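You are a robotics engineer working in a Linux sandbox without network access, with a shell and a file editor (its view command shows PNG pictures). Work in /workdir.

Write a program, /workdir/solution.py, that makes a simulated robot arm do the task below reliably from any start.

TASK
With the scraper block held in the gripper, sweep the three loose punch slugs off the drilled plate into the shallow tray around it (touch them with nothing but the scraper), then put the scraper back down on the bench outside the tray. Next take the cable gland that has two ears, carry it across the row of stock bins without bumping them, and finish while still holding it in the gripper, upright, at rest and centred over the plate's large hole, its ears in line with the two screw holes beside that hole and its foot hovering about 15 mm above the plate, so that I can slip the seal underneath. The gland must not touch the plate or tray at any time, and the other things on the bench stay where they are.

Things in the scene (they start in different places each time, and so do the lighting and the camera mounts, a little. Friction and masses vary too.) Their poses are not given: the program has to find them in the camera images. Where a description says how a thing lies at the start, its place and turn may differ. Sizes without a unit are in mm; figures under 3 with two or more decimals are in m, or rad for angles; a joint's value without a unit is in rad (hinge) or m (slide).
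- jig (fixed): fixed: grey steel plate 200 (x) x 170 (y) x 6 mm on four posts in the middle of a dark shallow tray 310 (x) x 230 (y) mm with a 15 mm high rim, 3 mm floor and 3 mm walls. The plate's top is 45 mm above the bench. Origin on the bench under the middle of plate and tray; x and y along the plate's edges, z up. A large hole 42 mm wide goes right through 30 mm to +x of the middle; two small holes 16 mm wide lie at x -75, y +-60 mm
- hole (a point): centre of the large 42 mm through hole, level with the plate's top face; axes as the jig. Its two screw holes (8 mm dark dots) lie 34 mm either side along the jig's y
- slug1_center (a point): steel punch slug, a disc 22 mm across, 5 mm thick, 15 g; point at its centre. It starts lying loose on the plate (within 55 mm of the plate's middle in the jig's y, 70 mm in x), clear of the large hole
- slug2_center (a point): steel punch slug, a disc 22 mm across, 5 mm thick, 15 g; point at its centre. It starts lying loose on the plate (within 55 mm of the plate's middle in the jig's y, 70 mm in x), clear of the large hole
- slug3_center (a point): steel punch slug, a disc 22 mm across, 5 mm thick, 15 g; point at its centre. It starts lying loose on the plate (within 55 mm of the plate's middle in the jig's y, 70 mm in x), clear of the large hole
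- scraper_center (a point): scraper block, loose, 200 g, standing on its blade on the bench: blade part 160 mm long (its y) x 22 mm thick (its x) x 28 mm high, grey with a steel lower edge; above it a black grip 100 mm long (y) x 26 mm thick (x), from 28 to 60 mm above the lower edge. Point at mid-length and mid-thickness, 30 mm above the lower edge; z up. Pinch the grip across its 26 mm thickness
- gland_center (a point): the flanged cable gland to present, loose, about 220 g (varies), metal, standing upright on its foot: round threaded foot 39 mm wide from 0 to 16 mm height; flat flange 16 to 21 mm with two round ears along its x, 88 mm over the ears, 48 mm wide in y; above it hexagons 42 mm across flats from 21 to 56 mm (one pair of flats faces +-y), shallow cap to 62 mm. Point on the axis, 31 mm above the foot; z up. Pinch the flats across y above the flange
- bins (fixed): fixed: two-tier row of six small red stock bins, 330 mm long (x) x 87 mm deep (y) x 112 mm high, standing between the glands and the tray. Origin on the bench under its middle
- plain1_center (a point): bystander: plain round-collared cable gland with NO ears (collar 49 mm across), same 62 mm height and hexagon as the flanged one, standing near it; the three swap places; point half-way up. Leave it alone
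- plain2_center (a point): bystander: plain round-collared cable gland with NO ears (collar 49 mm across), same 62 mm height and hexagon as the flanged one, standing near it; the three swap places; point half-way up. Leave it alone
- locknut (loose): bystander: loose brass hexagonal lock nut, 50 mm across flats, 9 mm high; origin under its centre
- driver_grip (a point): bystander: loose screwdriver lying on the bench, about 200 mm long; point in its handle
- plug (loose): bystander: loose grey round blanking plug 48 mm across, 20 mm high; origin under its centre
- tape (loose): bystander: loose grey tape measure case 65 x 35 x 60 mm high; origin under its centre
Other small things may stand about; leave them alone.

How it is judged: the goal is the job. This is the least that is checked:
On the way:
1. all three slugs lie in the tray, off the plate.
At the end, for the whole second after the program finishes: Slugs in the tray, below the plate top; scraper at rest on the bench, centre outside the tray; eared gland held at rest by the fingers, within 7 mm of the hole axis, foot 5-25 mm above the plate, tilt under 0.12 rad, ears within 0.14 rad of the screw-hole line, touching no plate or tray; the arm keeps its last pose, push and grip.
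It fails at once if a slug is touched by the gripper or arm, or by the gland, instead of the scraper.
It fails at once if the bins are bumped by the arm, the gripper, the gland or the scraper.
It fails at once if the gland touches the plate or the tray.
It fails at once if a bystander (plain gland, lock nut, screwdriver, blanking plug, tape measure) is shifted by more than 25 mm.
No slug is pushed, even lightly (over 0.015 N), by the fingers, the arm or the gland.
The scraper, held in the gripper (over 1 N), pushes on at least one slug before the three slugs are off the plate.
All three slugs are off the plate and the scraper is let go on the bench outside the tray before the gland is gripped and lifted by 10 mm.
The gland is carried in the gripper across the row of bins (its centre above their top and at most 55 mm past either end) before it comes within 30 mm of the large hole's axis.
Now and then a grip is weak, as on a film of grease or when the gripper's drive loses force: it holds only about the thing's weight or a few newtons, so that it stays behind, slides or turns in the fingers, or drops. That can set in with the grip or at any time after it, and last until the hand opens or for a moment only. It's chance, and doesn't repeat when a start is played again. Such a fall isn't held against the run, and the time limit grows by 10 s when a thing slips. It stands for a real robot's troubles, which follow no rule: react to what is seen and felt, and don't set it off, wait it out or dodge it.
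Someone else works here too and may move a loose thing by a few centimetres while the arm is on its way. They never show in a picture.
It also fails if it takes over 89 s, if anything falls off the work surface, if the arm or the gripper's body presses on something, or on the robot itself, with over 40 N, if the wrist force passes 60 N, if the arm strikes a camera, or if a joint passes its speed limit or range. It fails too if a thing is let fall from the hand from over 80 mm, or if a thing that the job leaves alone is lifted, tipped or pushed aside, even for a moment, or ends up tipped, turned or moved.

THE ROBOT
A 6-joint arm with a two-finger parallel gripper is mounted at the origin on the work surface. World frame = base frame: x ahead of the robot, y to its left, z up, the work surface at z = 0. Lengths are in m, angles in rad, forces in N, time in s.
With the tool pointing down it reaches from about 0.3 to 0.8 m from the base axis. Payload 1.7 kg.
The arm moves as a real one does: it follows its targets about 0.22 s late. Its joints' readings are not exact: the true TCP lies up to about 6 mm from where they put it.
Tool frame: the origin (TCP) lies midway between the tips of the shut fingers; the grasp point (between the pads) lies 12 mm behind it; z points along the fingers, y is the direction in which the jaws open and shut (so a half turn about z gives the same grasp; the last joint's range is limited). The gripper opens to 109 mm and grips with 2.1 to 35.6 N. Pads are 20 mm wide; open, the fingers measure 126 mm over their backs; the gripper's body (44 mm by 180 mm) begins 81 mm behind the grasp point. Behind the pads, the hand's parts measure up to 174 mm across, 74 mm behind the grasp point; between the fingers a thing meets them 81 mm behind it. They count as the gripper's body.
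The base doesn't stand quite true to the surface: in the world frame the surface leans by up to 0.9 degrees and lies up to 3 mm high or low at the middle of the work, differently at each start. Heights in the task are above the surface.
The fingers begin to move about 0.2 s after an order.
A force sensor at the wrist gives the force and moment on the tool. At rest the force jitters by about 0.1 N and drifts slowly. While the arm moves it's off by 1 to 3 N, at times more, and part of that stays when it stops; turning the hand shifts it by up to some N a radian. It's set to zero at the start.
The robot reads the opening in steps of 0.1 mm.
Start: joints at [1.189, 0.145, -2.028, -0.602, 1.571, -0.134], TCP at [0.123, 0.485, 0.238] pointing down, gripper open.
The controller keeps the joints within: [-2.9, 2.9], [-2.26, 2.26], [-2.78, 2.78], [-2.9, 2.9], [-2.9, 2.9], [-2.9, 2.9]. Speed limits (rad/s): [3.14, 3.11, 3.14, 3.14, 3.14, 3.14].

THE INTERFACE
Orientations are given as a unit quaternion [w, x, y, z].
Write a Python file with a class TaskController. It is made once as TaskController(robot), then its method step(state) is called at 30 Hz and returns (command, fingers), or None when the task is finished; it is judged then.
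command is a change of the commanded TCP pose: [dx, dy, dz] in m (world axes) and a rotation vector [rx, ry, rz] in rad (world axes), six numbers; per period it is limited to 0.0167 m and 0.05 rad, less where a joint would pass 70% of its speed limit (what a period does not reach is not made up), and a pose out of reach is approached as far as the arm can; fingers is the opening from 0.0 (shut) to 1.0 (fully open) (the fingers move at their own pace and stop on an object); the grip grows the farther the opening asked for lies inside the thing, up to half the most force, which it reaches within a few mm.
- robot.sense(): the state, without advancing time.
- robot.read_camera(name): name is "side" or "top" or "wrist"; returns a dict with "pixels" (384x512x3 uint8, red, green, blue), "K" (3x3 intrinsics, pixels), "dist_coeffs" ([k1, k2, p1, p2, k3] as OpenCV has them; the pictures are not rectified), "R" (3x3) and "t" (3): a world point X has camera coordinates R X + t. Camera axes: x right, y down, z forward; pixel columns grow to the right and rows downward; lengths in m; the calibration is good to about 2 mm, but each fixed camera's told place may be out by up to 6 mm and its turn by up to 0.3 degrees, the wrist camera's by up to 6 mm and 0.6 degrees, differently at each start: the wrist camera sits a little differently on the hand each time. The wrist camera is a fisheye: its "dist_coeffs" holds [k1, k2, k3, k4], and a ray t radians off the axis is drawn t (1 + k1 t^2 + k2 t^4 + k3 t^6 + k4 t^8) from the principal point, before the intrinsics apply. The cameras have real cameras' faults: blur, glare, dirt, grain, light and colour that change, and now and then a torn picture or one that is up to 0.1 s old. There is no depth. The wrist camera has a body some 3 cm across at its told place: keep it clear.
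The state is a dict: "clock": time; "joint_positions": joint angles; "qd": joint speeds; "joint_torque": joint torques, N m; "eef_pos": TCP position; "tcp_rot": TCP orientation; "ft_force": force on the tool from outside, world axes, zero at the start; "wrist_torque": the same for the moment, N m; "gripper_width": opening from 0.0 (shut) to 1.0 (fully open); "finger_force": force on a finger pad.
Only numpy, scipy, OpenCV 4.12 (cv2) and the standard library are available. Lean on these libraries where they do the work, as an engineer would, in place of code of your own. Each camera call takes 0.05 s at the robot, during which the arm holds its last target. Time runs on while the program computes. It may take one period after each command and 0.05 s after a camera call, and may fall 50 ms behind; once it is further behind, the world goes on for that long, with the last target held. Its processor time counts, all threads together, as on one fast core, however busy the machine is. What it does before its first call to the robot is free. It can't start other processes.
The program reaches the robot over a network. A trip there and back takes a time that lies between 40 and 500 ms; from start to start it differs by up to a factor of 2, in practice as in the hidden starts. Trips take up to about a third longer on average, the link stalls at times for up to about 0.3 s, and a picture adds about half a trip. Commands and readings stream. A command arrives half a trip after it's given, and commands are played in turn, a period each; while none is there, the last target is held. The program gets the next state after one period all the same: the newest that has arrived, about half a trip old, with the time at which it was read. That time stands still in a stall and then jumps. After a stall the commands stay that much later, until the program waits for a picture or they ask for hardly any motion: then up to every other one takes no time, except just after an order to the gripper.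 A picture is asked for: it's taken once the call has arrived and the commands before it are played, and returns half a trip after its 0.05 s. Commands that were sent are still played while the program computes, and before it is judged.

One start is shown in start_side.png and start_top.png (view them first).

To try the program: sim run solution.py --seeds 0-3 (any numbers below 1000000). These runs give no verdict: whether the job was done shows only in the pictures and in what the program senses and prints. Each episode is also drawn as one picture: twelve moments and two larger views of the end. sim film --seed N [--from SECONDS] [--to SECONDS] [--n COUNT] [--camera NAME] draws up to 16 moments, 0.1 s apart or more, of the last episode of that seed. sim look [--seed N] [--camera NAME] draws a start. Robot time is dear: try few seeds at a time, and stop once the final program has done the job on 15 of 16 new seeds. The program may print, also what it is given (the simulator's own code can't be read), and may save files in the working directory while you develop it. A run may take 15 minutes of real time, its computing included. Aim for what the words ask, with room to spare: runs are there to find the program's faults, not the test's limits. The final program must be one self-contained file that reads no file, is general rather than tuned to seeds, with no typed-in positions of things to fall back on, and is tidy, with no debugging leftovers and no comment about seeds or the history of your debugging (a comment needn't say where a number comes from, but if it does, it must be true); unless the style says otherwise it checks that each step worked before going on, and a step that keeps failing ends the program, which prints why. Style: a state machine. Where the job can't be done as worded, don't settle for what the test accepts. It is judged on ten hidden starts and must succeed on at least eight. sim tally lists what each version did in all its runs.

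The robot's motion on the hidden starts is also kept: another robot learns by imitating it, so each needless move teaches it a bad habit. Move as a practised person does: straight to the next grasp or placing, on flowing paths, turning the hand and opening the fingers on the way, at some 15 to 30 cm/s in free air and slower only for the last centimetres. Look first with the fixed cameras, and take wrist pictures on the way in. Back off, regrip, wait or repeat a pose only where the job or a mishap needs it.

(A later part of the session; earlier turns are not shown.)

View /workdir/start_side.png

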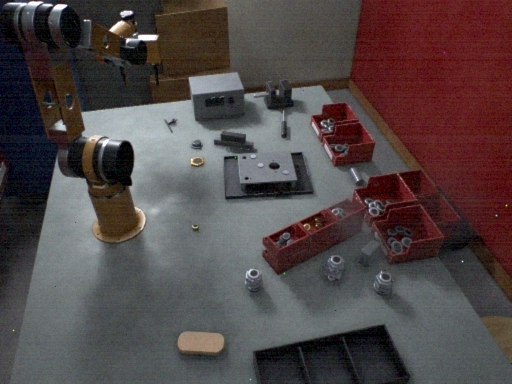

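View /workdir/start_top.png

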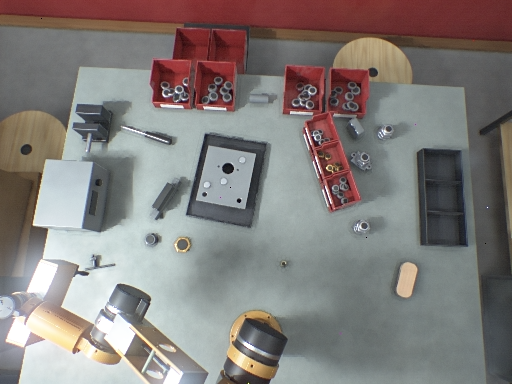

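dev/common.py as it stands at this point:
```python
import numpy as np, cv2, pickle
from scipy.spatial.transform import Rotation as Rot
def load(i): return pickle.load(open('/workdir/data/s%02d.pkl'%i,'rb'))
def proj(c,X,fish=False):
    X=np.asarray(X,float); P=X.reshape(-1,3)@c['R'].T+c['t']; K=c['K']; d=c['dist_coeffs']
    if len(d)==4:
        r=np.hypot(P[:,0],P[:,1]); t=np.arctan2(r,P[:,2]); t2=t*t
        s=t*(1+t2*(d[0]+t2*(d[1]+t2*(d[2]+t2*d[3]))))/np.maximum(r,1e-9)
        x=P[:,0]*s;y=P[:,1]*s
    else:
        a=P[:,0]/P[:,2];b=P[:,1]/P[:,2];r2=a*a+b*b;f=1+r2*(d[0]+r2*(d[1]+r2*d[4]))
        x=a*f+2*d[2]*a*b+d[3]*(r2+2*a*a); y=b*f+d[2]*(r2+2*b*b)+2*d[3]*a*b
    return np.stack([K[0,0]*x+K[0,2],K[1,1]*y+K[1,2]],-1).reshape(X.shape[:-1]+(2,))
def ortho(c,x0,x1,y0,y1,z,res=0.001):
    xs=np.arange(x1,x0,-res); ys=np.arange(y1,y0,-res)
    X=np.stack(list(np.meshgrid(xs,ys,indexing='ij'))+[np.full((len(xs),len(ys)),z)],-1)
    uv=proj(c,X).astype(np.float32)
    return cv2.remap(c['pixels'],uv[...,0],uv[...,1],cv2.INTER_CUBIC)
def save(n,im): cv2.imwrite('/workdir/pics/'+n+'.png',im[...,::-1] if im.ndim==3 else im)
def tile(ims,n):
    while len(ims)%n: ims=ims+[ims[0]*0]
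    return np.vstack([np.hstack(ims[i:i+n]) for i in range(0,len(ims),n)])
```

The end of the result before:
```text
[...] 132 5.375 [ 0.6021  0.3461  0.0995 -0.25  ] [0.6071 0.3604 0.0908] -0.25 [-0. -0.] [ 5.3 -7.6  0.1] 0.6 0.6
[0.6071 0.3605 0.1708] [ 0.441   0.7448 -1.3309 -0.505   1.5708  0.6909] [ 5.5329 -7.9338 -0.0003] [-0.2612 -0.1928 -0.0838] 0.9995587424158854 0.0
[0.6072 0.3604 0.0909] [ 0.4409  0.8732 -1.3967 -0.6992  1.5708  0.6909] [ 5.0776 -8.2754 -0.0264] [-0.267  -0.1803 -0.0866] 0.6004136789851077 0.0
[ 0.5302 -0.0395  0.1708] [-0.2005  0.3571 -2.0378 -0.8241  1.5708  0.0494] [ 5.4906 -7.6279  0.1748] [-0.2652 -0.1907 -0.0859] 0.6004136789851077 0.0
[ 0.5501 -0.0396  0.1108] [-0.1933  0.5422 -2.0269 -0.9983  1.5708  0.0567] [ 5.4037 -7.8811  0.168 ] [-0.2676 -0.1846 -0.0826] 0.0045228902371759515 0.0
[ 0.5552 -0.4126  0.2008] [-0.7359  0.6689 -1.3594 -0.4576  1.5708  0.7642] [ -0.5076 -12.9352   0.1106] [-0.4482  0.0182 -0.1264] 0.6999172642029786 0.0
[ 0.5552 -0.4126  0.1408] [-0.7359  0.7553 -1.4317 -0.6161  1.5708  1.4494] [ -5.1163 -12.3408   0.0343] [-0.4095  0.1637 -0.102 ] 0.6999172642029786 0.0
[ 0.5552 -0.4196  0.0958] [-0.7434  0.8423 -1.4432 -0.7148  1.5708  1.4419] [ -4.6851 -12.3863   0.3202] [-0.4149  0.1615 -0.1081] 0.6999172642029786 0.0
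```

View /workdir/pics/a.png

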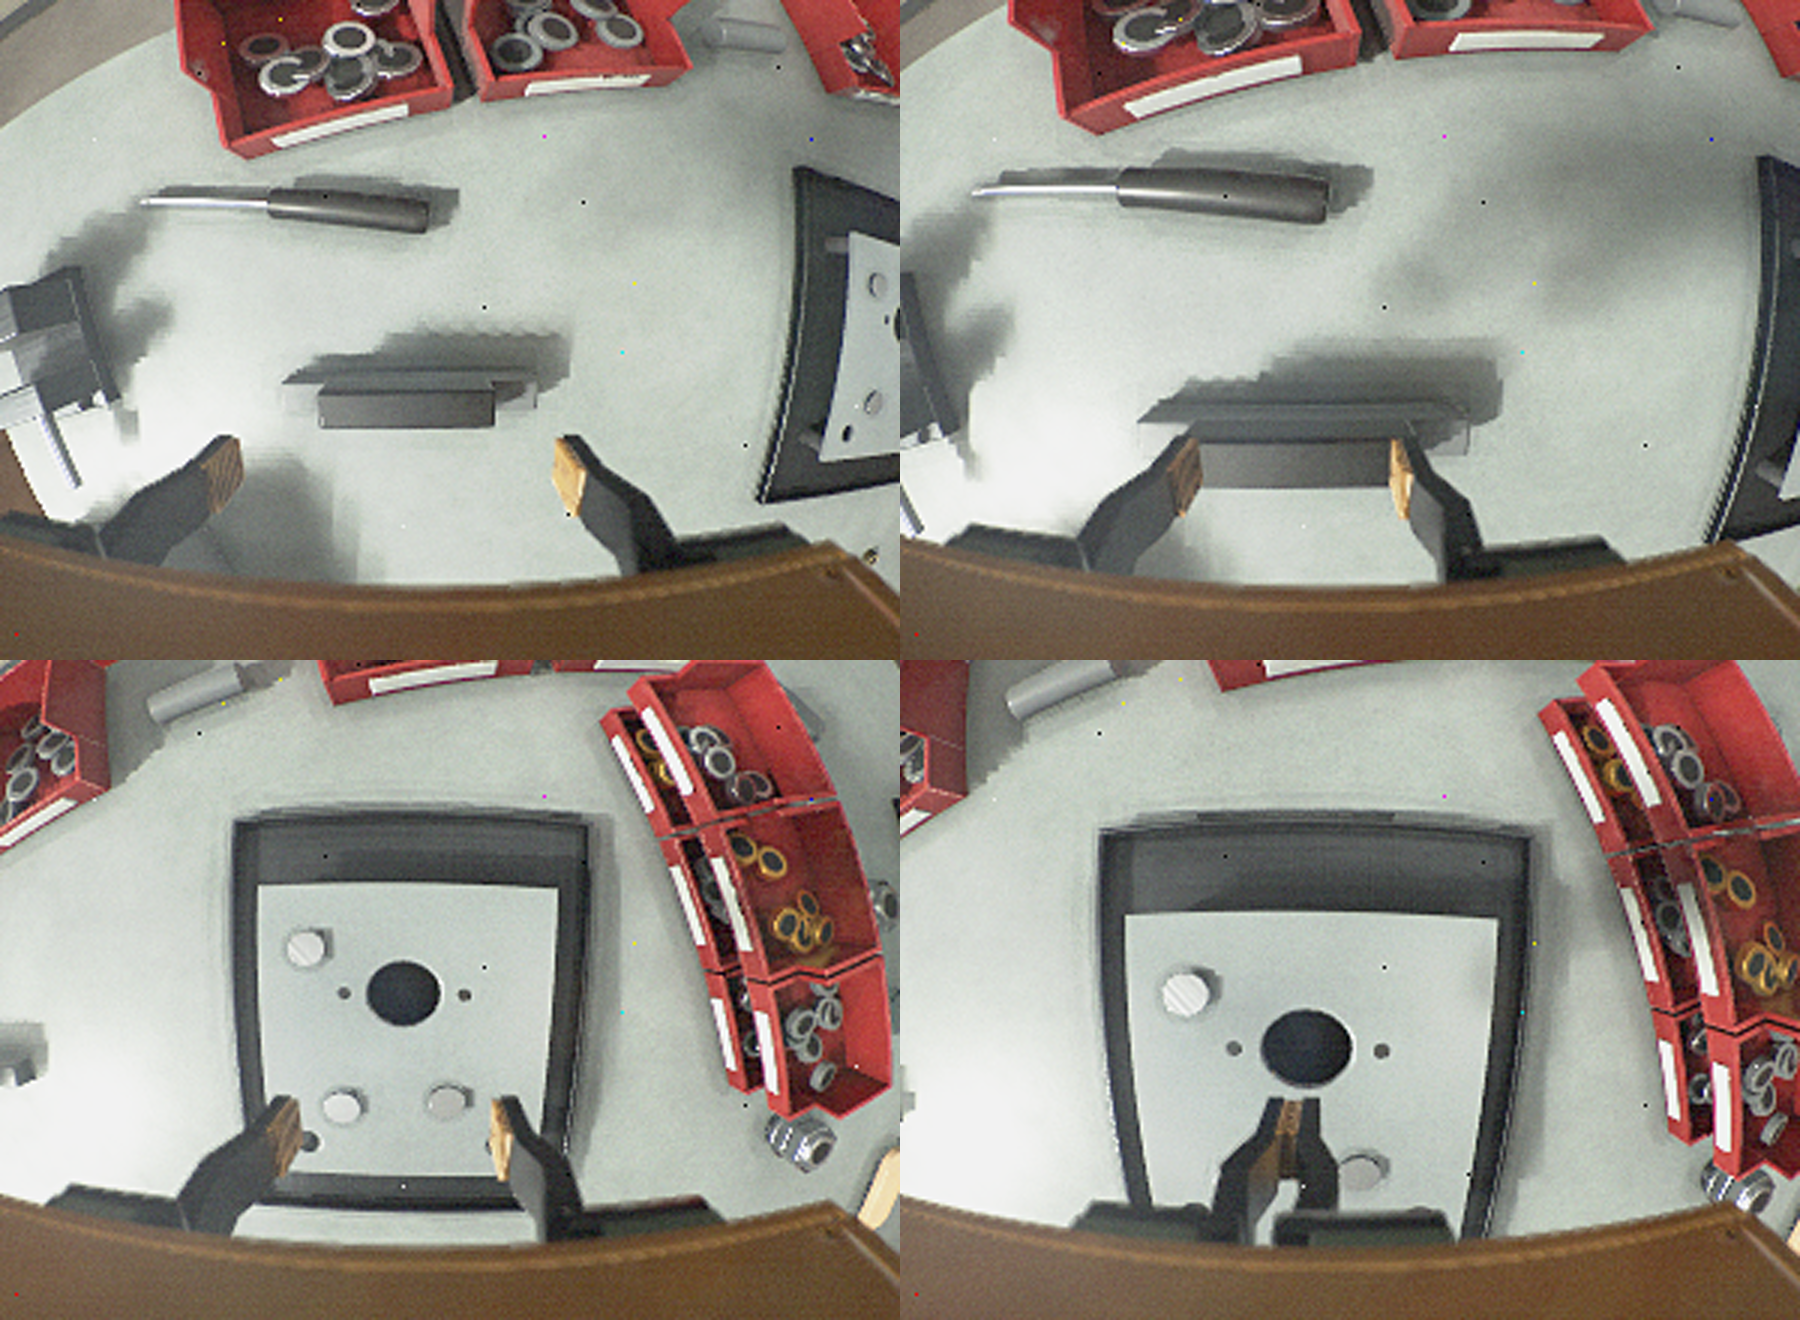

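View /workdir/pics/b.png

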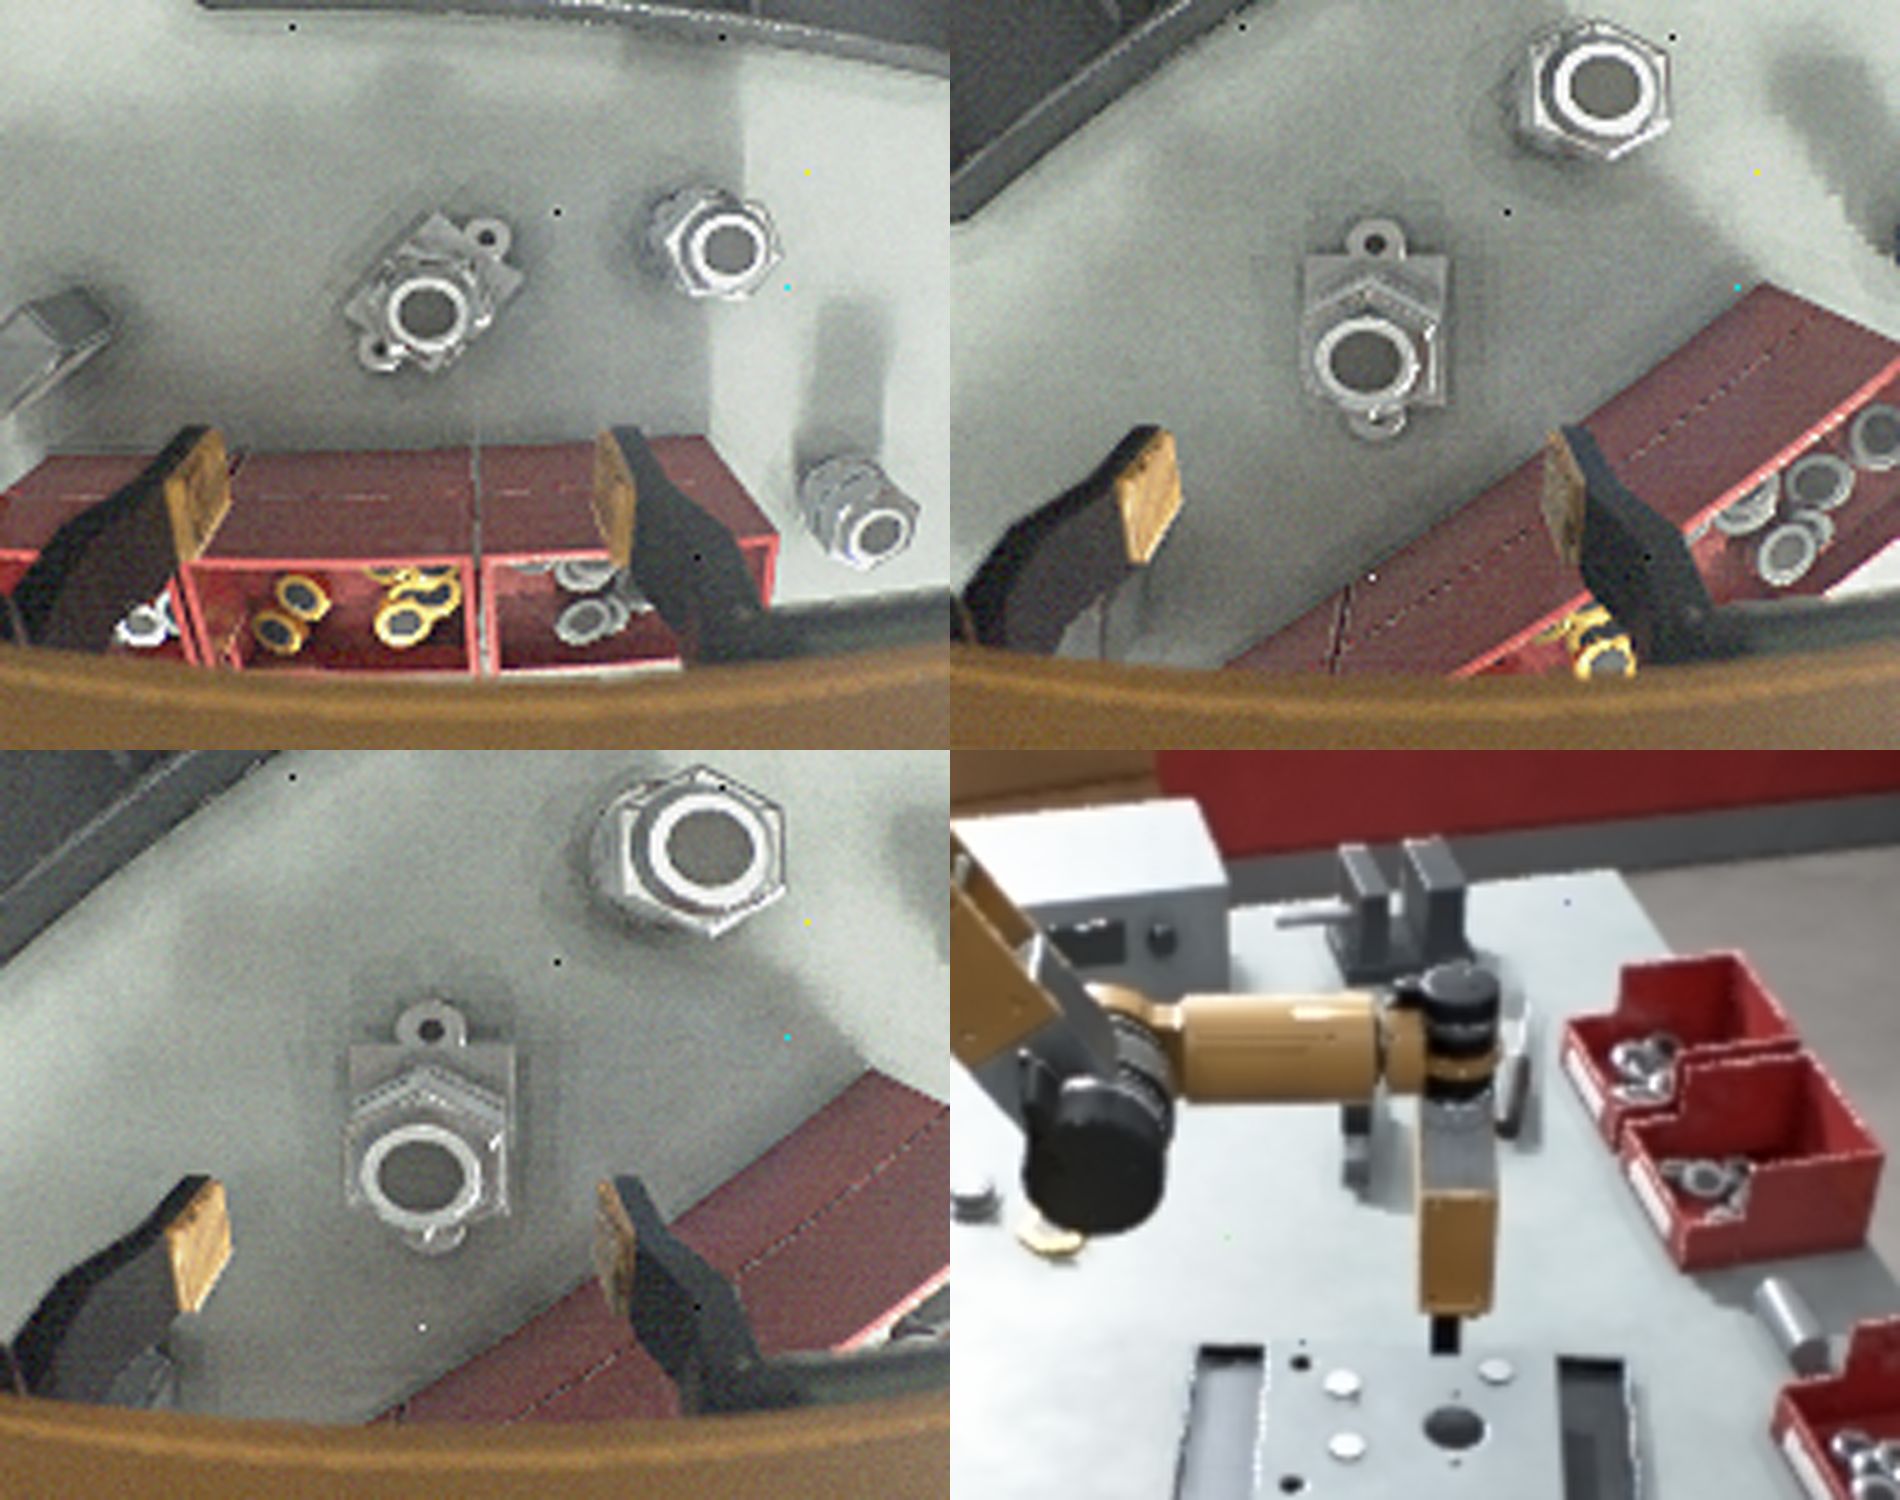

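```bash
cd /workdir/dev; cat > fing.py <<'E'
from common import *
ims=[load(i)['wrist'] for i in range(24)]
d=load(0);Rt=Rot.from_quat(d['st']['tcp_rot'],scalar_first=True).as_matrix();c=d['wrist']
cam=dict(c); cam['R']=c['R']@Rt; cam['t']=c['R']@d['st']['eef_pos']+c['t']
print(cam['R'].round(5),-cam['R'].T@cam['t'])
def feat(im):
    f=im.astype(np.float32)+8; y=cv2.GaussianBlur((f[...,0]-f[...,2])/f.sum(2),(0,0),.7); g=np.log(cv2.GaussianBlur(f.mean(2),(0,0),.7))
    return cv2.merge([y*3,g-cv2.GaussianBlur(g,(0,0),6)])
out=[]
for s,(x0,x1) in ((-1,(165,200)),(1,(288,318))):
    T=feat(ims[0]['pixels'])[210:245,x0:x1]; sh=[]
    for c in ims:
        F=cv2.resize(feat(c['pixels'])[198:257,x0-12:x1+12],None,fx=4,fy=4,interpolation=cv2.INTER_CUBIC)
        m=cv2.matchTemplate(F,cv2.resize(T,None,fx=4,fy=4,interpolation=cv2.INTER_CUBIC),cv2.TM_CCOEFF_NORMED); sh.append(np.array(cv2.minMaxLoc(m)[3])/4-12)
    sh=np.array(sh); print(sh.T, sh.mean(0), sh.std(0)); sh-=sh.mean(0)
    for plane in 'yx':
        a=np.arange(-.03,.03,.0001); z=np.arange(.01,-.08,-.0001); A,Z=np.meshgrid(a,z)
        X=np.stack([A,A*0+s*.0545,Z],-1) if plane=='y' else np.stack([A*0+.01,s*(A+.0545+.01),Z],-1)
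        uv=proj(cam,X).astype(np.float32); acc=0
        for c,h in zip(ims,sh.astype(np.float32)):
            im=c['pixels'].astype(np.float32); im/=im[200:250,220:280].mean()
            acc=acc+cv2.remap(im,uv[...,0]+h[0],uv[...,1]+h[1],cv2.INTER_CUBIC)
        im=np.clip((acc/24).clip(0)**.7*200,0,255).astype(np.uint8)
        im[::100,::4]=(0,255,0); im[::4,::100]=(0,255,0); out.append(im)
save('a',tile(out,2))
log,pics=pickle.load(open('../log/tour.pkl','rb'))
out=[]
for z in (.021,.062):
  for k in (5,6):
    im=ortho(pics[k][0],.5,.62,-.47,-.35,z,.0002); im[::50,::4]=(0,255,0); im[::4,::50]=(0,255,0); out.append(im)
save('b',tile(out,2))
E
python3 fing.py
```

View /workdir/pics/a.png

View /workdir/pics/b.png

```text
[[-5.7000e-04  1.0000e+00  1.4000e-03]
 [-9.6774e-01 -2.0000e-04 -2.5195e-01]
 [-2.5195e-01 -1.5000e-03  9.6774e-01]] [ 0.07074639  0.01622423 -0.16250788]
[[ 0.    0.75 -4.25 -2.25  0.75 -3.5  -1.25  0.25 -3.5   0.75 -3.25  2.25
  -3.25  1.    0.25 -7.5  -2.25 -4.25 -1.   -3.75 -2.25 -2.    0.5  -2.5 ]
 [ 0.   -1.   -1.75 -3.   -8.5  -2.75 -2.   -6.   -2.5  -3.25 -2.   -1.
  -4.25 -3.   -1.25 -3.25 -0.5  -5.75  0.   -3.25 -2.75 -4.75 -2.75 -0.75]] [-1.67708333 -2.75      ] [2.24244004 1.98431348]
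[[ 0.   -1.5  -5.75 -0.75 -0.75 -3.25  0.75 -2.5  -3.75  1.25 -6.5  -0.75
  -1.    2.5  -0.25 -6.5  -2.   -1.5   0.   -5.   -0.75 -0.5  -2.    0.  ]
 [ 0.    0.25 -0.5  -2.5  -8.   -2.5  -1.5  -6.   -1.   -3.   -1.25  0.
  -3.5  -1.75 -0.75 -2.5   1.   -4.25  1.25 -1.75 -2.25 -3.75 -2.    0.25]] [-1.6875     -1.91666667] [2.32317357 2.11599399]
```

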